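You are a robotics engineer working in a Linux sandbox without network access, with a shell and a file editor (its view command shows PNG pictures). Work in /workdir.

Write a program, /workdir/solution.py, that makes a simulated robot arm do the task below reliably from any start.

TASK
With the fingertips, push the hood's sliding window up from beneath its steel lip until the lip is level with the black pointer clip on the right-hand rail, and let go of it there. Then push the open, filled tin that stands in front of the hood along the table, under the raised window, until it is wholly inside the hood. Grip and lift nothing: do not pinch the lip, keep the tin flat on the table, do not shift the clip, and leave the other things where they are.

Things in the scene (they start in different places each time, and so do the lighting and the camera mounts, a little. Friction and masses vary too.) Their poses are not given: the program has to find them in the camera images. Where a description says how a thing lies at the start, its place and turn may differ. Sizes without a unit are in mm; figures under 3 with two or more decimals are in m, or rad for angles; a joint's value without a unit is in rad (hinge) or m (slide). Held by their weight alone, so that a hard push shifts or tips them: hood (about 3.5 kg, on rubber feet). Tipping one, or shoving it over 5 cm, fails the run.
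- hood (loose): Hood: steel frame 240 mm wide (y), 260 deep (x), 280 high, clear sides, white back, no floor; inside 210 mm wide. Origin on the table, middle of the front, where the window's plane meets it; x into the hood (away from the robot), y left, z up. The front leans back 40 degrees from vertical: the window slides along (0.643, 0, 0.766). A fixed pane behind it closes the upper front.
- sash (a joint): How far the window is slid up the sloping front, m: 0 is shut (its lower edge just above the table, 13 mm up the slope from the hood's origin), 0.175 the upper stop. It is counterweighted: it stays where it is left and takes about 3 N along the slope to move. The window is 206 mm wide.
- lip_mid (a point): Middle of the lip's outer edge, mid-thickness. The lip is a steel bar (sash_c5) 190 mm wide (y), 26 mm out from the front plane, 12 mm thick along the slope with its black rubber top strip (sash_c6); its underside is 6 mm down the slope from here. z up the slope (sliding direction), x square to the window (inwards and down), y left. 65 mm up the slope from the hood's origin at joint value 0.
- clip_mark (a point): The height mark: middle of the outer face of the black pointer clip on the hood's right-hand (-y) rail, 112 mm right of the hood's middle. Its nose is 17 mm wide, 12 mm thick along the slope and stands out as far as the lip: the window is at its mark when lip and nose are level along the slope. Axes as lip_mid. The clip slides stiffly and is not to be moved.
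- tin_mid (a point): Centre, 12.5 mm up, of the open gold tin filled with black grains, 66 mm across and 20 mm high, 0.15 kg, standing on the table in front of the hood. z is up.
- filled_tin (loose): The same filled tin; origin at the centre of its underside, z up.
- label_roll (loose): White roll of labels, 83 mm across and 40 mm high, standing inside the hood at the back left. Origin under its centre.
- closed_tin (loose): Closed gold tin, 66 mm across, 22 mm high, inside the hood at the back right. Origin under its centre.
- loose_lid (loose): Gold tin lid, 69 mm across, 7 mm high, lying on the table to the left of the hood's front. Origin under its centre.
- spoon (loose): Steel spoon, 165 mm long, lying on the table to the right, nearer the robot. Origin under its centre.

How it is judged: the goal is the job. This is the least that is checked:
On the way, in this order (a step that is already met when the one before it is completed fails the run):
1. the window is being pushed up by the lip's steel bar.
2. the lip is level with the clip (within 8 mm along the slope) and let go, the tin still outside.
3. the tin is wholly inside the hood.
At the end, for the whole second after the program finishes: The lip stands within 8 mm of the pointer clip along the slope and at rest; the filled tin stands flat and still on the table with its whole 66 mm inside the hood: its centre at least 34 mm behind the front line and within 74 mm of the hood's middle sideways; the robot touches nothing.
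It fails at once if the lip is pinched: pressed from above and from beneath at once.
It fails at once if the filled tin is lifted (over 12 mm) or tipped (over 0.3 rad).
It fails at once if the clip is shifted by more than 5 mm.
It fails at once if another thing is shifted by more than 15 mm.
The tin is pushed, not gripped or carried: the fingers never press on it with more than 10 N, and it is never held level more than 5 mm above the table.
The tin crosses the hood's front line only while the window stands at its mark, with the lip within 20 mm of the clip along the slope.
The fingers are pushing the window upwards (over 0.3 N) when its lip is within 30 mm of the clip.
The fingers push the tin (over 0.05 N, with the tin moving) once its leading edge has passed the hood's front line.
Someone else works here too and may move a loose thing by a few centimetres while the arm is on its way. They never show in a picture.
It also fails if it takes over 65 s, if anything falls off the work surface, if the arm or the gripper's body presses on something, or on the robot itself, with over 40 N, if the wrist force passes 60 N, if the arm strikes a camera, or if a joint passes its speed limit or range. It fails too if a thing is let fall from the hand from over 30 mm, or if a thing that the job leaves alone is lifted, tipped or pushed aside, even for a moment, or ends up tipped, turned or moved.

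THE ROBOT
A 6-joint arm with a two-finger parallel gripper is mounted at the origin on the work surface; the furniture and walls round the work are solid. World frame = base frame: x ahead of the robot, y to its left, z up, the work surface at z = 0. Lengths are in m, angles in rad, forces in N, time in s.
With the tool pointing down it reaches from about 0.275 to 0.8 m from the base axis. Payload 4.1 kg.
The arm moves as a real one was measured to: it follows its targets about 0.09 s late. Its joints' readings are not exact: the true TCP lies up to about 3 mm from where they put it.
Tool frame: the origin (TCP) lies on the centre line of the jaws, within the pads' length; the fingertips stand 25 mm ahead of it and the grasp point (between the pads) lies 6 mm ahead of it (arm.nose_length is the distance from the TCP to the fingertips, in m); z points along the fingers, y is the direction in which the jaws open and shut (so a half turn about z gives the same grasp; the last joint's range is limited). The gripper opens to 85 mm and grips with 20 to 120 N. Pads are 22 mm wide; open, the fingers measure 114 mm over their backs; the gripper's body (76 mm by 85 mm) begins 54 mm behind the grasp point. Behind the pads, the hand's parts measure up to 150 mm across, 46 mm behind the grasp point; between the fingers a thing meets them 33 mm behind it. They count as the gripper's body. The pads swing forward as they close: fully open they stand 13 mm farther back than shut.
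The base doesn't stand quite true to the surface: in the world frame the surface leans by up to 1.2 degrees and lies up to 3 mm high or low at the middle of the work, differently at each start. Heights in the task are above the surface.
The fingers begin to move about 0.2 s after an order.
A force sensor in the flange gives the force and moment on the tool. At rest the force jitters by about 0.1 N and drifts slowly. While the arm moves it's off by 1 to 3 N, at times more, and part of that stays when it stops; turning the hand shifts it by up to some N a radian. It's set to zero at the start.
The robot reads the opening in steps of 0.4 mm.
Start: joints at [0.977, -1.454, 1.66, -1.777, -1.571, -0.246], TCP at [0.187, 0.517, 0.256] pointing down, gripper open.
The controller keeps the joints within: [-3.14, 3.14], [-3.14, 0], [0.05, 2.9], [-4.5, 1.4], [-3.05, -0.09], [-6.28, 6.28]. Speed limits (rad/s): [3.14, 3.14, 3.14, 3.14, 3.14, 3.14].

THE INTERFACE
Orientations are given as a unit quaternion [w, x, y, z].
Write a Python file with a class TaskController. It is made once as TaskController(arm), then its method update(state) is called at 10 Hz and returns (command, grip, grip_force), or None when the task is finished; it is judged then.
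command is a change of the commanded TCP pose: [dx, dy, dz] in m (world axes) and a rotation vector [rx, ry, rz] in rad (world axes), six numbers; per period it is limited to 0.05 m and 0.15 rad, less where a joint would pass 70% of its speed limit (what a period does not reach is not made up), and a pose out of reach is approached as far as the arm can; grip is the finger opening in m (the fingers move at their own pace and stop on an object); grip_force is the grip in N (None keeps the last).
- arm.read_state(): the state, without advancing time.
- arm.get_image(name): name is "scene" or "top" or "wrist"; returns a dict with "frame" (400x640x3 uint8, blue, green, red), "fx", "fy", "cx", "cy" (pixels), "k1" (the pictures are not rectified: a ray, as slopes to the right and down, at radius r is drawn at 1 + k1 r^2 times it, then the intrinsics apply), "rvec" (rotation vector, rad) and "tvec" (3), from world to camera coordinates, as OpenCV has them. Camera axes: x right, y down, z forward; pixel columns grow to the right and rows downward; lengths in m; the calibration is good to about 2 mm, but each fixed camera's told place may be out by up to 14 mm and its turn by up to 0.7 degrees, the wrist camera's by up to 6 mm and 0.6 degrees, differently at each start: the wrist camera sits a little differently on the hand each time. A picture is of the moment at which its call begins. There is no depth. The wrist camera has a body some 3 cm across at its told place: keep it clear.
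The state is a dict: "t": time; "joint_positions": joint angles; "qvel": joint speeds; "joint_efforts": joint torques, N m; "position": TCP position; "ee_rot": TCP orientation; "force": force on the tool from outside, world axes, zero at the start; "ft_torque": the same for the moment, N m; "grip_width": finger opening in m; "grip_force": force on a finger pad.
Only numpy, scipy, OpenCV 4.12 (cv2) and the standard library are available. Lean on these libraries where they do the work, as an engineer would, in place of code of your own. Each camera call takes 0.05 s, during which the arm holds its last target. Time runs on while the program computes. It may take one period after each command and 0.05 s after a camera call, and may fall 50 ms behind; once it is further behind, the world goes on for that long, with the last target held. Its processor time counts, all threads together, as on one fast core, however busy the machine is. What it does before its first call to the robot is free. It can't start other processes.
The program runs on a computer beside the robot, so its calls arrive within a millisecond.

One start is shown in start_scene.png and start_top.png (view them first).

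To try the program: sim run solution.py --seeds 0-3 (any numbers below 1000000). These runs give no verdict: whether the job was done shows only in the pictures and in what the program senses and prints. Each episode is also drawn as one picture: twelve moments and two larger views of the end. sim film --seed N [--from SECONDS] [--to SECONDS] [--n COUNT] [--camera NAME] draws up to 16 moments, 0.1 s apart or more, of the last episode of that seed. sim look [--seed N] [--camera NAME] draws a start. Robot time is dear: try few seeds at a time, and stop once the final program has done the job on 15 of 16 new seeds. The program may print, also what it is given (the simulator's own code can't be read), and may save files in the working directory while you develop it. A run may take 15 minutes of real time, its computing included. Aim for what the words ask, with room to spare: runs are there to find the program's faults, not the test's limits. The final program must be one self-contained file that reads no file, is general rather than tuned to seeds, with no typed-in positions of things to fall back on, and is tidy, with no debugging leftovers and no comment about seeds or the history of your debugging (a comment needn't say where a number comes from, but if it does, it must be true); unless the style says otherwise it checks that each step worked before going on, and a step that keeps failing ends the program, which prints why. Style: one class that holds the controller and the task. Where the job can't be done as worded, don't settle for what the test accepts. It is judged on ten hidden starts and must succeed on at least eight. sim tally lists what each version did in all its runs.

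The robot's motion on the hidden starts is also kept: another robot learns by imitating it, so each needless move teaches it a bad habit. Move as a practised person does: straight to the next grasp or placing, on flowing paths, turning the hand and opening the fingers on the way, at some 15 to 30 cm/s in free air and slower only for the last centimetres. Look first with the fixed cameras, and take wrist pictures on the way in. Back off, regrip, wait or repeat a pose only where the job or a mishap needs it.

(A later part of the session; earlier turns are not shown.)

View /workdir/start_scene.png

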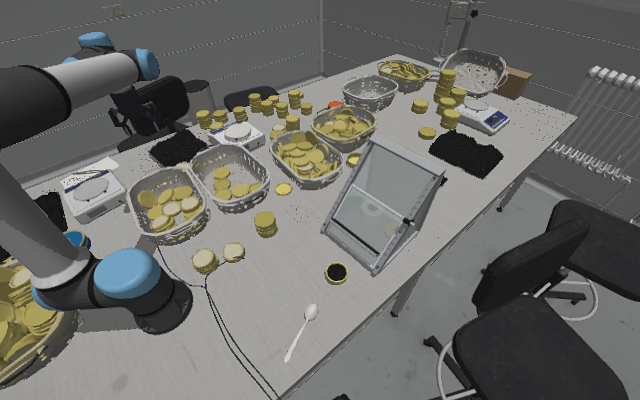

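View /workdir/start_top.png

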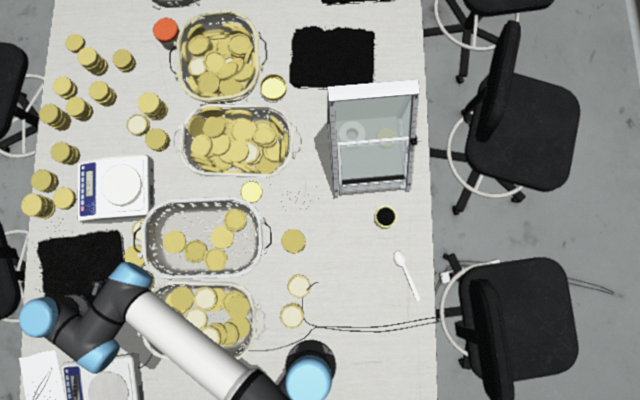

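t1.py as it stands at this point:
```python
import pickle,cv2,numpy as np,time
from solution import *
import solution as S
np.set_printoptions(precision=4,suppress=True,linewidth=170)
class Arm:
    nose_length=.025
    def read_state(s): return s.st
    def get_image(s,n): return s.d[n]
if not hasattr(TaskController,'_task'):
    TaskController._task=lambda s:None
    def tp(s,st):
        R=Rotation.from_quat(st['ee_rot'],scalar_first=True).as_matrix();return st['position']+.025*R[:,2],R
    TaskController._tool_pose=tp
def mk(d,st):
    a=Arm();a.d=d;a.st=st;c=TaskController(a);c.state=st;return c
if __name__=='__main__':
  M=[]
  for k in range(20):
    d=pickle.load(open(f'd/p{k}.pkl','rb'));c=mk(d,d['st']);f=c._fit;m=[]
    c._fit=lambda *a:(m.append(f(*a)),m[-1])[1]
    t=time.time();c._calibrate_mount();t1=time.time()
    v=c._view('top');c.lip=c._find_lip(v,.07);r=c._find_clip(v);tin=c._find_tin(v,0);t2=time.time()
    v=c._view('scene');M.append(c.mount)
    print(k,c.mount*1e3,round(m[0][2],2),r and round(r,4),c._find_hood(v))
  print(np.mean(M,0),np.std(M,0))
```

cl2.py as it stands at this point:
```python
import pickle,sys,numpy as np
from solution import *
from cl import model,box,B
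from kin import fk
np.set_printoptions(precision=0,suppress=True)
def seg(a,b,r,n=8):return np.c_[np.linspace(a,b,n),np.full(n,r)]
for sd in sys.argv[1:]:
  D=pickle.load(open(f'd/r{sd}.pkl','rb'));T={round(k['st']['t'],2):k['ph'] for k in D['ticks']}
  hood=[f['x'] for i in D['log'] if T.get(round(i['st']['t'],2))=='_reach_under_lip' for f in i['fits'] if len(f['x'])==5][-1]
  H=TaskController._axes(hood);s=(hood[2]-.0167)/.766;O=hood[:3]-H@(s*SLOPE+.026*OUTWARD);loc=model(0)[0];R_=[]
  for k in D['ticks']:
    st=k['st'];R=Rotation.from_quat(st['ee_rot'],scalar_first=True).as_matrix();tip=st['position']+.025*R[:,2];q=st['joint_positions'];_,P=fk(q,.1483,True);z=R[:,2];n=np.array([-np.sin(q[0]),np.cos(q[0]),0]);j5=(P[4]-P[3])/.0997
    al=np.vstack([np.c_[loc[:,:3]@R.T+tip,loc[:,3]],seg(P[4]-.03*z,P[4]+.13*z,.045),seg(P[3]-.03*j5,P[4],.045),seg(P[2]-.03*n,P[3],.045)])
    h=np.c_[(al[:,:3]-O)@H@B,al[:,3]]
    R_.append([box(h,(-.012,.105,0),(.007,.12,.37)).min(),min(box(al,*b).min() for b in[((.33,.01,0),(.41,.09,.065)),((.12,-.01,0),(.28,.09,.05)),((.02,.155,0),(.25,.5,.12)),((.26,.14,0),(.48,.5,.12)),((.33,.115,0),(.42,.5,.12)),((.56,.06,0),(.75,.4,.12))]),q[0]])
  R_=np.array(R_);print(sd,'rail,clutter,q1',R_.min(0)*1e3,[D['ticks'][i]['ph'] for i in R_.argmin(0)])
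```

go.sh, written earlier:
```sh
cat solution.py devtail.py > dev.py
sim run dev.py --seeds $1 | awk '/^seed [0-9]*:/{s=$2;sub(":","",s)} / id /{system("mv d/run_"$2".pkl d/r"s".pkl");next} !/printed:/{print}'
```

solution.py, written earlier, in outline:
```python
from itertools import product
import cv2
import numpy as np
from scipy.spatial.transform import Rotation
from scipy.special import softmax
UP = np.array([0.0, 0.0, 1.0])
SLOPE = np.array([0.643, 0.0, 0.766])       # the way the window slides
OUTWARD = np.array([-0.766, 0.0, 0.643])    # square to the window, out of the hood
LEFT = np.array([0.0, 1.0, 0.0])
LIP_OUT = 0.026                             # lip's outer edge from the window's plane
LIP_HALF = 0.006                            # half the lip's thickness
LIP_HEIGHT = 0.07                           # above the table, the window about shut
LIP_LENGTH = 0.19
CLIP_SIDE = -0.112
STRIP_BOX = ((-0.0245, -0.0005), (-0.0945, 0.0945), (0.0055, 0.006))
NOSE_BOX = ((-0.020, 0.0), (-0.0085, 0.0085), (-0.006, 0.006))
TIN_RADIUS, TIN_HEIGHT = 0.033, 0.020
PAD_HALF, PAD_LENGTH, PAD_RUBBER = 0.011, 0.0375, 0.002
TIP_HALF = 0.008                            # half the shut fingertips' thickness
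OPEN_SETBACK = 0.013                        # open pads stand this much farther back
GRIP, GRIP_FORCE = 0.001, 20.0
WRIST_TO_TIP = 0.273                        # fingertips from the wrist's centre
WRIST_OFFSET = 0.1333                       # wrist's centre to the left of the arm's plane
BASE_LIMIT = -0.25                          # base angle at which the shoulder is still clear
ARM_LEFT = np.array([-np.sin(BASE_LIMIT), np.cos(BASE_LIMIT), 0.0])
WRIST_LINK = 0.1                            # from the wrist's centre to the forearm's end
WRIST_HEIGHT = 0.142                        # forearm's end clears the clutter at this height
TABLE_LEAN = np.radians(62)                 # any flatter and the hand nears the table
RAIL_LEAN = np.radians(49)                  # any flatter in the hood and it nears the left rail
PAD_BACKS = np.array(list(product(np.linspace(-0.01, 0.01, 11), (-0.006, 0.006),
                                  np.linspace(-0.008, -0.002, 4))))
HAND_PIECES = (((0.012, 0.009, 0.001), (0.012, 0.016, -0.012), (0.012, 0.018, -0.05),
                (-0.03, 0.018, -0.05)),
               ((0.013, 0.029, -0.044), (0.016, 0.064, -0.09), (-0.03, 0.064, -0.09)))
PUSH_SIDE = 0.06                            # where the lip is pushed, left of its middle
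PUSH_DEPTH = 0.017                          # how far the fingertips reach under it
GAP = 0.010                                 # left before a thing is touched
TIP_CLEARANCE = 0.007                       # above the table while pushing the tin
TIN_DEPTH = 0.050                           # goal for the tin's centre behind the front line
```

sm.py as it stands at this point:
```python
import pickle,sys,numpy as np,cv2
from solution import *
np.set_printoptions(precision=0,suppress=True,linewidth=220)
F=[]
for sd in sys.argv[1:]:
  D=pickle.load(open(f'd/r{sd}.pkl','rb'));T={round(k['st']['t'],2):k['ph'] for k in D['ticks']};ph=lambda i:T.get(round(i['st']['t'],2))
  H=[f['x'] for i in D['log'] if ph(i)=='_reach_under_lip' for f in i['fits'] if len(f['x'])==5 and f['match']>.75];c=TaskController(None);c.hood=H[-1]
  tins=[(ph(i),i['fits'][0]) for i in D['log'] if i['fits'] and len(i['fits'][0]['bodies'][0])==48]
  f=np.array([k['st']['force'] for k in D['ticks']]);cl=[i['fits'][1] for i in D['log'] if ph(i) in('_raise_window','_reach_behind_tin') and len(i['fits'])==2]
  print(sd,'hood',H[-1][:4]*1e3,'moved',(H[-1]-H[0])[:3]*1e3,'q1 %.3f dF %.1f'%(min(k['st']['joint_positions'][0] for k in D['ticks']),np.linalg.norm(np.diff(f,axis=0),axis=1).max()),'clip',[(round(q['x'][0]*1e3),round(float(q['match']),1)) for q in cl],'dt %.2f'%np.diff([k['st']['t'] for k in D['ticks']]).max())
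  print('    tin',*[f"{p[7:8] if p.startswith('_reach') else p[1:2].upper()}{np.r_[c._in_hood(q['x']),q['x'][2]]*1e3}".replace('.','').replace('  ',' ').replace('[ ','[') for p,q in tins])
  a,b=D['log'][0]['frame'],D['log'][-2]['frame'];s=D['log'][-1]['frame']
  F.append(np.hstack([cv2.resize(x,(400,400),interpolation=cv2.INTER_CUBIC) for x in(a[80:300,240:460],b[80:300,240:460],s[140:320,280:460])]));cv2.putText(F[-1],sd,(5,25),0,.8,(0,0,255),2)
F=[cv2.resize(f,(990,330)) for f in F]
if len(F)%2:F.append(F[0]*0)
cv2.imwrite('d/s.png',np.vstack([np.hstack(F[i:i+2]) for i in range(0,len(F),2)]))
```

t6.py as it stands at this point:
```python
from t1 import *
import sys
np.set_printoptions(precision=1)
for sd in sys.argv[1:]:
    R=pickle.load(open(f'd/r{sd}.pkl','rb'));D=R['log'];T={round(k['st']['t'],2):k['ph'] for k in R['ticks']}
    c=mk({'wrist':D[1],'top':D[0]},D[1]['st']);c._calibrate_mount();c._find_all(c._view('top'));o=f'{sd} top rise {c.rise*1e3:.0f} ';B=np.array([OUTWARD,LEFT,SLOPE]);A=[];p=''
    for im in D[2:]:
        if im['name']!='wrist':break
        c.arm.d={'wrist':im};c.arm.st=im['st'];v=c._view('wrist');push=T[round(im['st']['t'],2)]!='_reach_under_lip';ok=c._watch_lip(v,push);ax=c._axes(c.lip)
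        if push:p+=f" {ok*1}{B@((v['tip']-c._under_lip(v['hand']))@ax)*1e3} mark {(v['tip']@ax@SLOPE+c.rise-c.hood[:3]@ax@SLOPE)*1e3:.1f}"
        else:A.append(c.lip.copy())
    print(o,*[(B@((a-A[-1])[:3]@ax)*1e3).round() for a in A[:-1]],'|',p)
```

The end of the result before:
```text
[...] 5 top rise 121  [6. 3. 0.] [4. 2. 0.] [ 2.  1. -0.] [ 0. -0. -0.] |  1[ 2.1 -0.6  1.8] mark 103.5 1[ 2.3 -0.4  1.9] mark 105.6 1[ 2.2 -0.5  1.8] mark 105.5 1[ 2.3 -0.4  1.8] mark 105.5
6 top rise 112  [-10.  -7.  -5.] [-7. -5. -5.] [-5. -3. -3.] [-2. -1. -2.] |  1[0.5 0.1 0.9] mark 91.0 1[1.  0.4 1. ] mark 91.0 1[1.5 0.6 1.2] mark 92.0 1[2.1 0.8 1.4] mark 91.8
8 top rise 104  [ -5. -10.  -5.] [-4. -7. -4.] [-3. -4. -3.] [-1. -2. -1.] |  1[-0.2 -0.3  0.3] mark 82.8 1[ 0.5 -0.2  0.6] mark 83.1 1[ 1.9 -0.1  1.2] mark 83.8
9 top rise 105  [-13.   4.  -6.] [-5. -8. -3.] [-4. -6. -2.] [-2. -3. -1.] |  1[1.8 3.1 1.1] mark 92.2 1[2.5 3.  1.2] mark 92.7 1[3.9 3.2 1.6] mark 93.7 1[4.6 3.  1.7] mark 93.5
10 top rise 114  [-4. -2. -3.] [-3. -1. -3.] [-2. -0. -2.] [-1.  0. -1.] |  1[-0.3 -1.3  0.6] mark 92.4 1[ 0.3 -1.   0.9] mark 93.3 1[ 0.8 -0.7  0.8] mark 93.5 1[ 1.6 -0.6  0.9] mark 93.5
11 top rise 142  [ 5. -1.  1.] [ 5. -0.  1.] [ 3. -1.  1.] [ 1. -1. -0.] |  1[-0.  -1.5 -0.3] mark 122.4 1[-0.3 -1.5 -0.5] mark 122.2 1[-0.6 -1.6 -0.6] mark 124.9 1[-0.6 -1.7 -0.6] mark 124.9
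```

```bash
cd /workdir; python3 - <<'E'
s=open('sm.py').read()
s=s.replace("from solution import *","from t1 import *").replace("if len(i['fits'])==2]","]").replace("and len(i['fits'])==2]","and len(i['fits'])==2 and len(i['fits'][0]['x'])==5]")
s=s.replace("  print('    tin',","  e=mk({'top':D['log'][0]},D['log'][0]['st']);e._find_all(e._view('top'));print('    top: hood diff',(e.hood-H[-1])[:4]*1e3,'tin',np.array(e._in_hood(e.tin))*1e3)\n  print('    tin',")
open('sm.py','w').write(s)
E
bash go.sh 12-19; python3 sm.py 12 13 14 15 16 17 18 19; python3 cl2.py 12 13 14 15 16 17 18 19
```

View /workdir/d/s.png

```text
seed 12: ran (11.35 s)
  peaks (forces smoothed over 0.04 s; joint_speed as a share of its limit): {'wrist_N': 4.39, 'joint_speed': 0.32}
    Done: lip +0.1 mm from the clip, tin 51 mm inside and +35 mm to the left.
seed 13: ran (11.65 s)
  peaks (forces smoothed over 0.04 s; joint_speed as a share of its limit): {'wrist_N': 4.72, 'joint_speed': 0.34}
    Done: lip -0.4 mm from the clip, tin 50 mm inside and -34 mm to the left.
seed 14: ran (11.3 s)
  peaks (forces smoothed over 0.04 s; joint_speed as a share of its limit): {'wrist_N': 4.32, 'joint_speed': 0.4}
    Done: lip +0.1 mm from the clip, tin 50 mm inside and +25 mm to the left.
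seed 15: ran (11.45 s)
  peaks (forces smoothed over 0.04 s; joint_speed as a share of its limit): {'wrist_N': 4.49, 'joint_speed': 0.4}
    Done: lip -0.3 mm from the clip, tin 48 mm inside and -4 mm to the left.
seed 16: ran (11.5 s)
  peaks (forces smoothed over 0.04 s; joint_speed as a share of its limit): {'wrist_N': 4.52, 'joint_speed': 0.36}
    Done: lip -0.4 mm from the clip, tin 50 mm inside and +25 mm to the left.
seed 17: ran (11.35 s)
  peaks (forces smoothed over 0.04 s; joint_speed as a share of its limit): {'wrist_N': 4.46, 'joint_speed': 0.4}
    Done: lip +0.0 mm from the clip, tin 48 mm inside and +6 mm to the left.
seed 18: ran (11.35 s)
  peaks (forces smoothed over 0.04 s; joint_speed as a share of its limit): {'wrist_N': 4.73, 'joint_speed': 0.33}
    Done: lip +0.6 mm from the clip, tin 49 mm inside and -3 mm to the left.
seed 19: ran (11.6 s)
  peaks (forces smoothed over 0.04 s; joint_speed as a share of its limit): {'wrist_N': 4.48, 'joint_speed': 0.36}
    Done: lip -0.2 mm from the clip, tin 50 mm inside and +7 mm to the left.
seed 12 drawn, picture: /workdir/pics/film_73_12.png
seed 13 drawn, picture: /workdir/pics/film_73_13.png
seed 14 drawn, picture: /workdir/pics/film_73_14.png
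seed 15 drawn, picture: /workdir/pics/film_73_15.png
seed 16 drawn, picture: /workdir/pics/film_73_16.png
seed 17 drawn, picture: /workdir/pics/film_73_17.png
seed 18 drawn, picture: /workdir/pics/film_73_18.png
seed 19 drawn, picture: /workdir/pics/film_73_19.png
8 run
12 hood [ 601. -121.   83.   54.] moved [-1.  1.  6.] q1 -0.251 dF 3.6 clip [(87, 0.4), (46, 0.4), (3, 0.4)] dt 0.20
    top: hood diff [  6.   8. -12. -31.] tin [-104.   24.]
    tin u[-89 27  0] u[-89 27  0] b[-88 26  0] b[-90 26  1] b[-91 26  2] P[-87 26  2] P[-69 25  3] P[-49 24  3] P[-29 23  3] P[-10 24  3] P[10 26 4] P[31 28 4] W[49 33 4] [51 35 4]
13 hood [584. -96.  68. -71.] moved [ 2. -3. -3.] q1 -0.251 dF 4.4 clip [(133, 0.0), (93, 0.0), (52, 0.5), (5, 0.4)] dt 0.20
    top: hood diff [16.  6.  3. -6.] tin [-75. -52.]
    tin u[-76 -51  0] u[-76 -52  0] u[-76 -52  0] u[-76 -51  0] u[-76 -51  0] b[-77 -52  0] b[-78 -52  0] b[-80 -51  1] P[-77 -51  1] P[-60 -48  1] P[-40 -44  1] P[-20 -40  1] P[0 -37  1] P[21 -35  0] P[41 -33 -0] [48 -34 -0]
14 hood [ 537. -116.   80.  113.] moved [  4. -15.  -3.] q1 -0.252 dF 3.2 clip [(103, 0.6), (63, 0.3), (22, 0.4), (3, 0.4)] dt 0.20
    top: hood diff [ 4. 12. -9.  5.] tin [-80.  21.]
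    tin u[-70 22  0] u[-69 21  0] u[-69 20  0] u[-69 20  0] b[-70 19  0] b[-71 19  1] b[-72 20  1] b[-73 19  2] P[-69 19  1] P[-51 18  1] P[-32 19  1] P[-11 21  1] P[10 23 2] P[31 24 2] W[48 24 2] [50 25 2]
15 hood [ 505. -175.   67. -151.] moved [ 5. -6. -5.] q1 -0.251 dF 4.1 clip [(92, 0.7), (51, 0.7), (4, 0.8)] dt 0.20
    top: hood diff [ 3. 10.  4. 13.] tin [-80. -15.]
    tin u[-87 -11  0] u[-86 -10  0] u[-84 -9 -0] u[-82 -9 -0] b[-86 -9 -0] b[-87 -9  0] b[-88 -9  1] P[-86 -10  0] P[-69 -9  0] P[-50 -9  0] P[-29 -9  0] P[-9 -10  0] P[11 -9 0] P[31 -7 0] W[47 -6 0] [48 -4 0]
16 hood [548. -94.  83.  72.] moved [-3.  7.  9.] q1 -0.252 dF 3.2 clip [(112, 0.0), (72, 0.6), (31, 0.5), (2, 0.4)] dt 0.20
    top: hood diff [ -2. -14. -12.   0.] tin [-101.   48.]
    tin u[-88 42  0] u[-88 42  0] b[-88 45  0] b[-87 45  0] b[-89 45  2] P[-85 45  2] P[-67 42  3] P[-48 40  3] P[-28 39  3] P[-7 38 4] P[13 35 4] P[33 30 4] W[48 25 3] [49 25 3]
17 hood [ 523. -131.   65.  -86.] moved [ 6. -8. -8.] q1 -0.251 dF 3.9 clip [(110, 0.2), (70, 0.8), (28, 0.9), (5, 0.6)] dt 0.20
    top: hood diff [-13.   9.   6.   6.] tin [-80.  14.]
    tin u[-86 12  0] u[-85 13  0] u[-85 14  0] b[-86 14  0] b[-87 14  1] b[-87 14  1] P[-84 14  1] P[-65 13  1] P[-46 13  1] P[-25 13  0] P[-4 13 0] P[16 11 0] P[35 9 1] [47 6 1]
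18 hood [ 586. -154.   84. -131.] moved [-2.  8.  7.] q1 -0.252 dF 4.7 clip [(98, 0.6), (57, 0.7), (16, 0.8), (1, 0.5)] dt 0.20
    top: hood diff [  8.  11. -14.   1.] tin [-90.  10.]
    tin u[-77  6  0] u[-77  6  0] u[-75  7 -0] b[-77  8  0] b[-78  8  1] b[-78  8  1] P[-74  8  1] P[-56  8  2] P[-37  7  3] P[-17  6  3] P[3 5 4] P[22 2 4] P[41 -2 4] [48 -3 4]
19 hood [ 549. -192.   69. -136.] moved [ 3. -2. -3.] q1 -0.251 dF 4.2 clip [(115, 0.5), (79, 0.6), (37, 0.8), (4, 0.8)] dt 0.20
    top: hood diff [12. 18.  2.  7.] tin [-73.   4.]
    tin u[-75  6  0] u[-75  5  0] u[-74  6  0] u[-73  6 -0] b[-77  5  0] b[-79  6  1] b[-80  5  1] P[-77  6  1] P[-59  7  1] P[-39  8  1] P[-19  9  1] P[1 9 1] P[21 8 1] P[41 8 1] [49 7 1]
12 rail,clutter,q1 [  20.   23. -251.] ['_withdraw', '_push_tin', '_withdraw']
13 rail,clutter,q1 [  37.   16. -251.] ['_reach_under_lip', '_raise_window', '_raise_window']
14 rail,clutter,q1 [  13.   24. -252.] ['_withdraw', '_push_tin', '_withdraw']
15 rail,clutter,q1 [  27.   12. -251.] ['_withdraw', '_withdraw', '_raise_window']
16 rail,clutter,q1 [  20.    4. -252.] ['_withdraw', '_push_tin', '_push_tin']
17 rail,clutter,q1 [  28.   21. -251.] ['_withdraw', '_push_tin', '_withdraw']
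18 rail,clutter,q1 [  34.   23. -252.] ['_withdraw', '_push_tin', '_push_tin']
19 rail,clutter,q1 [  18.   12. -251.] ['_withdraw', '', '_withdraw']
```

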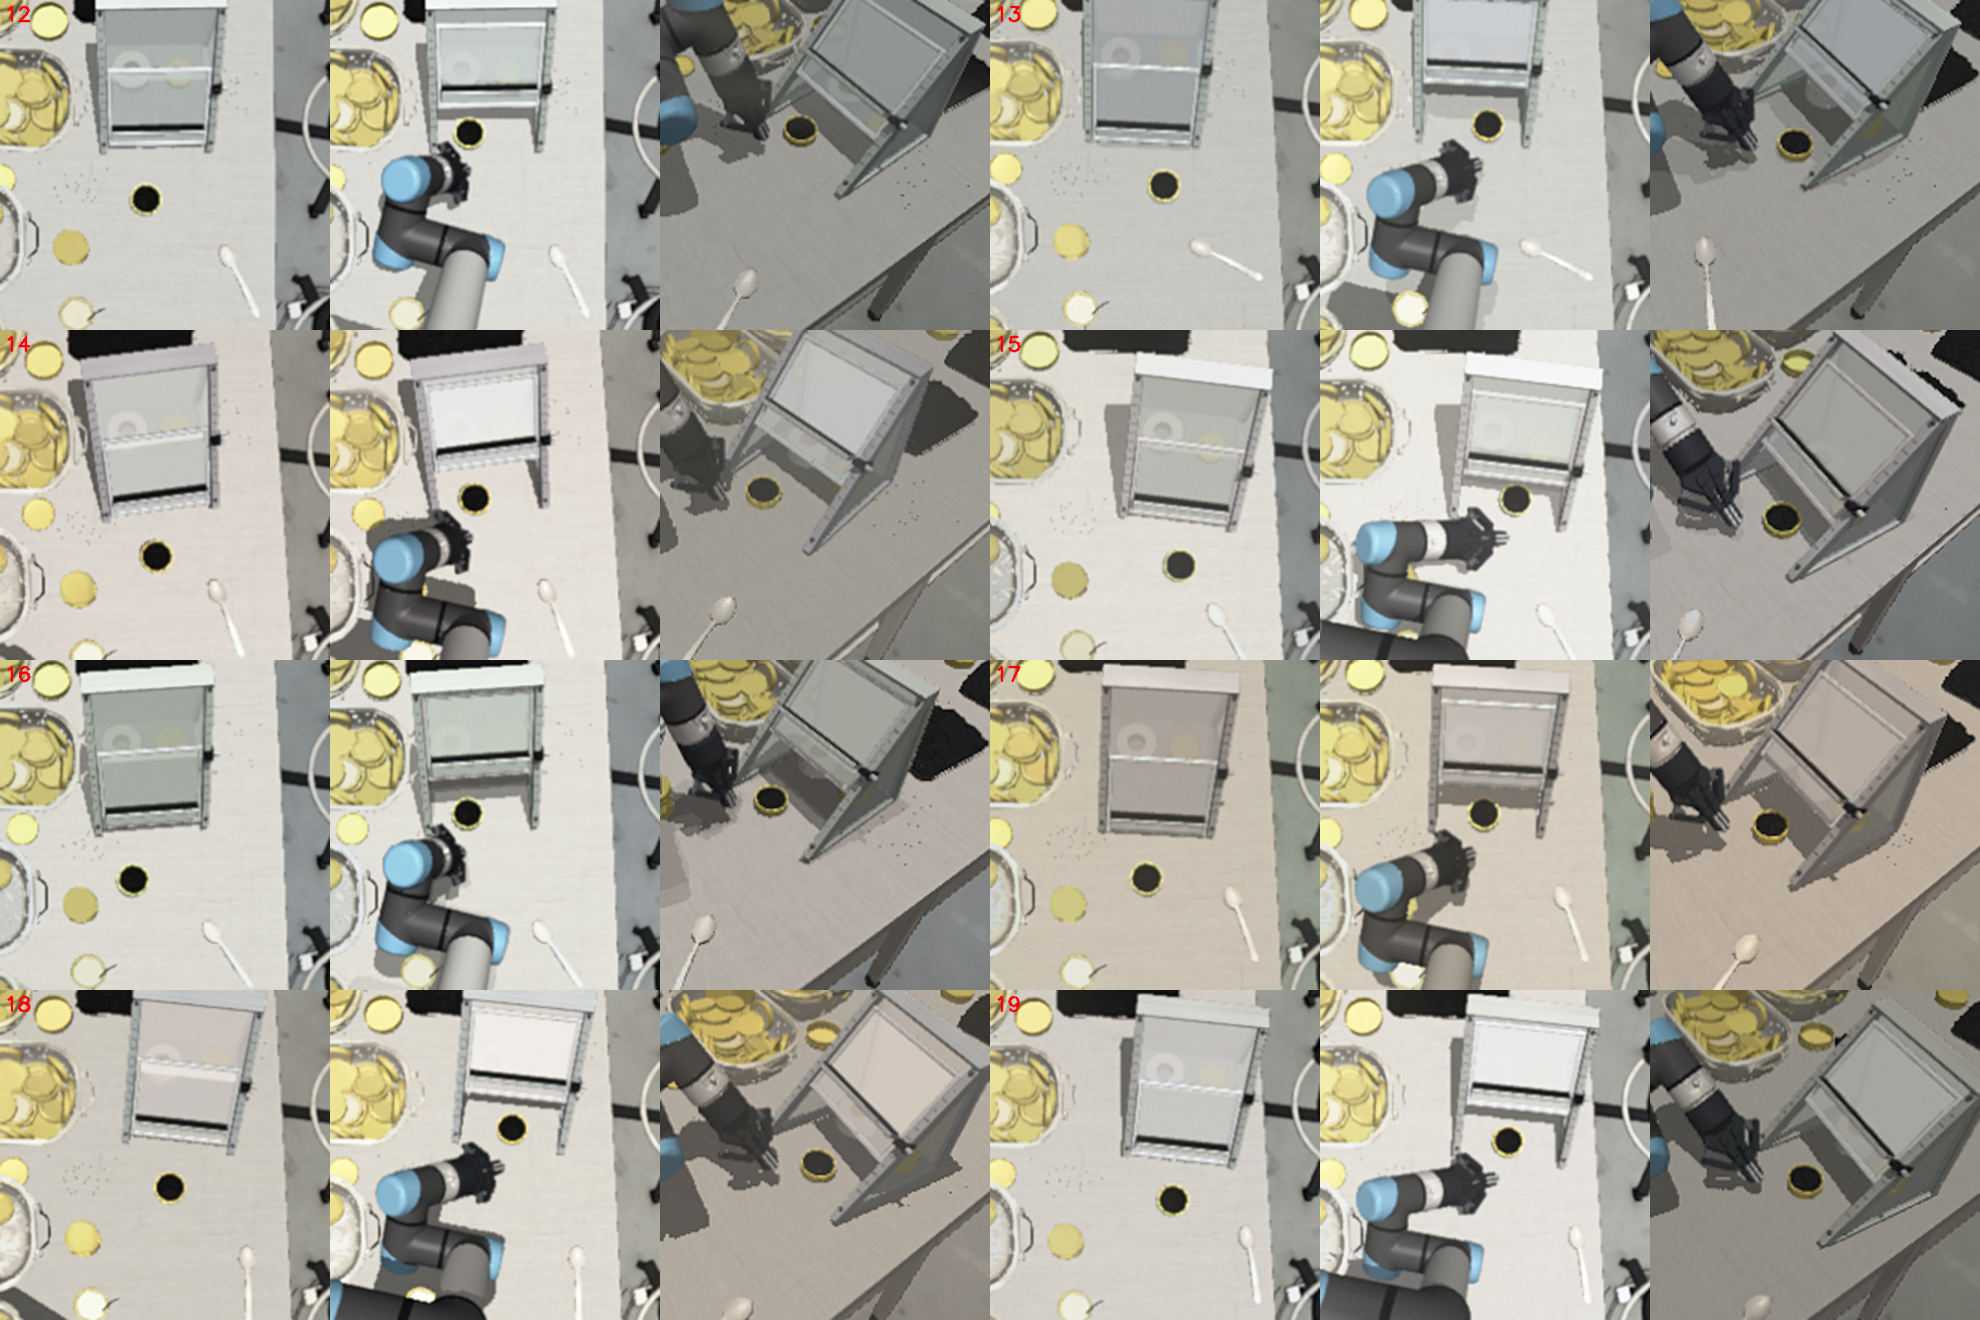

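```bash
cd /workdir; python3 t6.py 12 14 16 17 18; cat > chk.py <<'E'
from t1 import *
import sys
F=[]
for sd in sys.argv[1:]:
    R=pickle.load(open(f'd/r{sd}.pkl','rb'));D=R['log'];T={round(k['st']['t'],2):k['ph'] for k in R['ticks']}
    H=[f['x'] for i in D if T.get(round(i['st']['t'],2))=='_reach_under_lip' for f in i['fits'] if len(f['x'])==5 and f['match']>.75][-1]
    c=mk({'top':D[0]},D[0]['st']);v=c._view('top');l0=c._find_lip(v,H[2]);ax=c._axes(l0)
    O=l0[:3]-ax@((H[2]-.0167)/.766*SLOPE+.026*OUTWARD)
    c.arm.d={'top':D[-2]};v=c._view('top');c.hood=l0;t=c._find_tin(v,O+ax@(.05,0,0),.07)
    t,m=c._fit(v,'gold',c._tin_shape,t,(.003,.003,1e-5),(3,2));print(sd,'tin by top camera',np.round(np.array(c._in_hood(t))*1e3),round(m,2))
    fr=cv2.undistort(D[-2]['frame'],v['K'],np.array([D[-2]['k1'],0,0,0]))
    def rect(o,a,b,w,h):
        W=v['K']@v['R']@np.c_[ax@a*.0005,-ax@b*.0005,o-v['at']];return cv2.warpPerspective(fr,W,(w,h),flags=cv2.INTER_CUBIC|cv2.WARP_INVERSE_MAP)
    g=rect(O+ax@(.1,.14,.01),-LEFT,np.array([1.,0,0]),560,260);cv2.line(g,(0,200),(560,200),(0,0,255));cv2.putText(g,sd,(5,25),0,.8,(0,0,255),2)
    h=rect(l0[:3]+ax@(.16*SLOPE-.01*OUTWARD+.14*LEFT),-LEFT,SLOPE,560,180);F.append(np.vstack([h,g]))
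cv2.imwrite('d/s.png',np.vstack([np.hstack(F[i:i+3]) for i in range(0,len(F),3)]))
E
python3 chk.py 12 13 14 15 16 17 18 19 8
```

View /workdir/d/s.png

```text
12 top rise 99  [-4. -1. -4.] [-3. -0. -3.] [-1.  1. -2.] [ 0.  1. -1.] |  1[ 0.2 -0.5 -0.1] mark 77.7 1[ 0.4 -0.4  0. ] mark 77.8 1[ 0.5 -0.7 -0.1] mark 77.7
14 top rise 116  [ 4. 16.  0.] [6. 9. 2.] [5. 6. 2.] [2. 3. 1.] |  1[ 1.1  1.5 -0. ] mark 94.5 1[1.2 1.6 0.3] mark 94.9 1[2.  1.3 0.4] mark 95.0 1[2.  1.2 0.3] mark 94.9
16 top rise 123  [-8. -7. -6.] [-5. -4. -4.] [-3. -2. -3.] [-1. -1. -1.] |  1[1.7 1.5 0.1] mark 103.7 1[2.5 1.5 0.4] mark 104.5 1[3.2 1.4 0.7] mark 104.8 1[4.2 1.5 1.1] mark 105.2
17 top rise 118  [10.  8.  2.] [9. 7. 2.] [7. 5. 2.] [3. 2. 1.] |  1[ 1.2 -0.9  1.1] mark 98.7 1[2.  0.3 1.4] mark 102.5 1[ 2.2 -0.6  1.3] mark 102.7 1[ 2.5 -0.7  1.4] mark 102.3
18 top rise 106  [-7. -7. -4.] [-5. -5. -3.] [-3. -3. -2.] [-1. -1. -1.] |  1[-1.5 -2.2  0. ] mark 89.7 1[-1.8 -2.3 -0.3] mark 89.4 1[-2.  -2.4 -0.5] mark 89.5 1[-1.9 -2.3 -0.5] mark 88.9
12 tin by top camera [56. 36.] 1.0
13 tin by top camera [ 52. -32.] 1.0
14 tin by top camera [54. 26.] 1.0
15 tin by top camera [ 53. -12.] 1.0
16 tin by top camera [54. 25.] 1.0
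17 tin by top camera [51.  6.] 1.0
18 tin by top camera [57. -4.] 1.0
19 tin by top camera [53.  6.] 1.0
8 tin by top camera [50. -9.] 1.0
```

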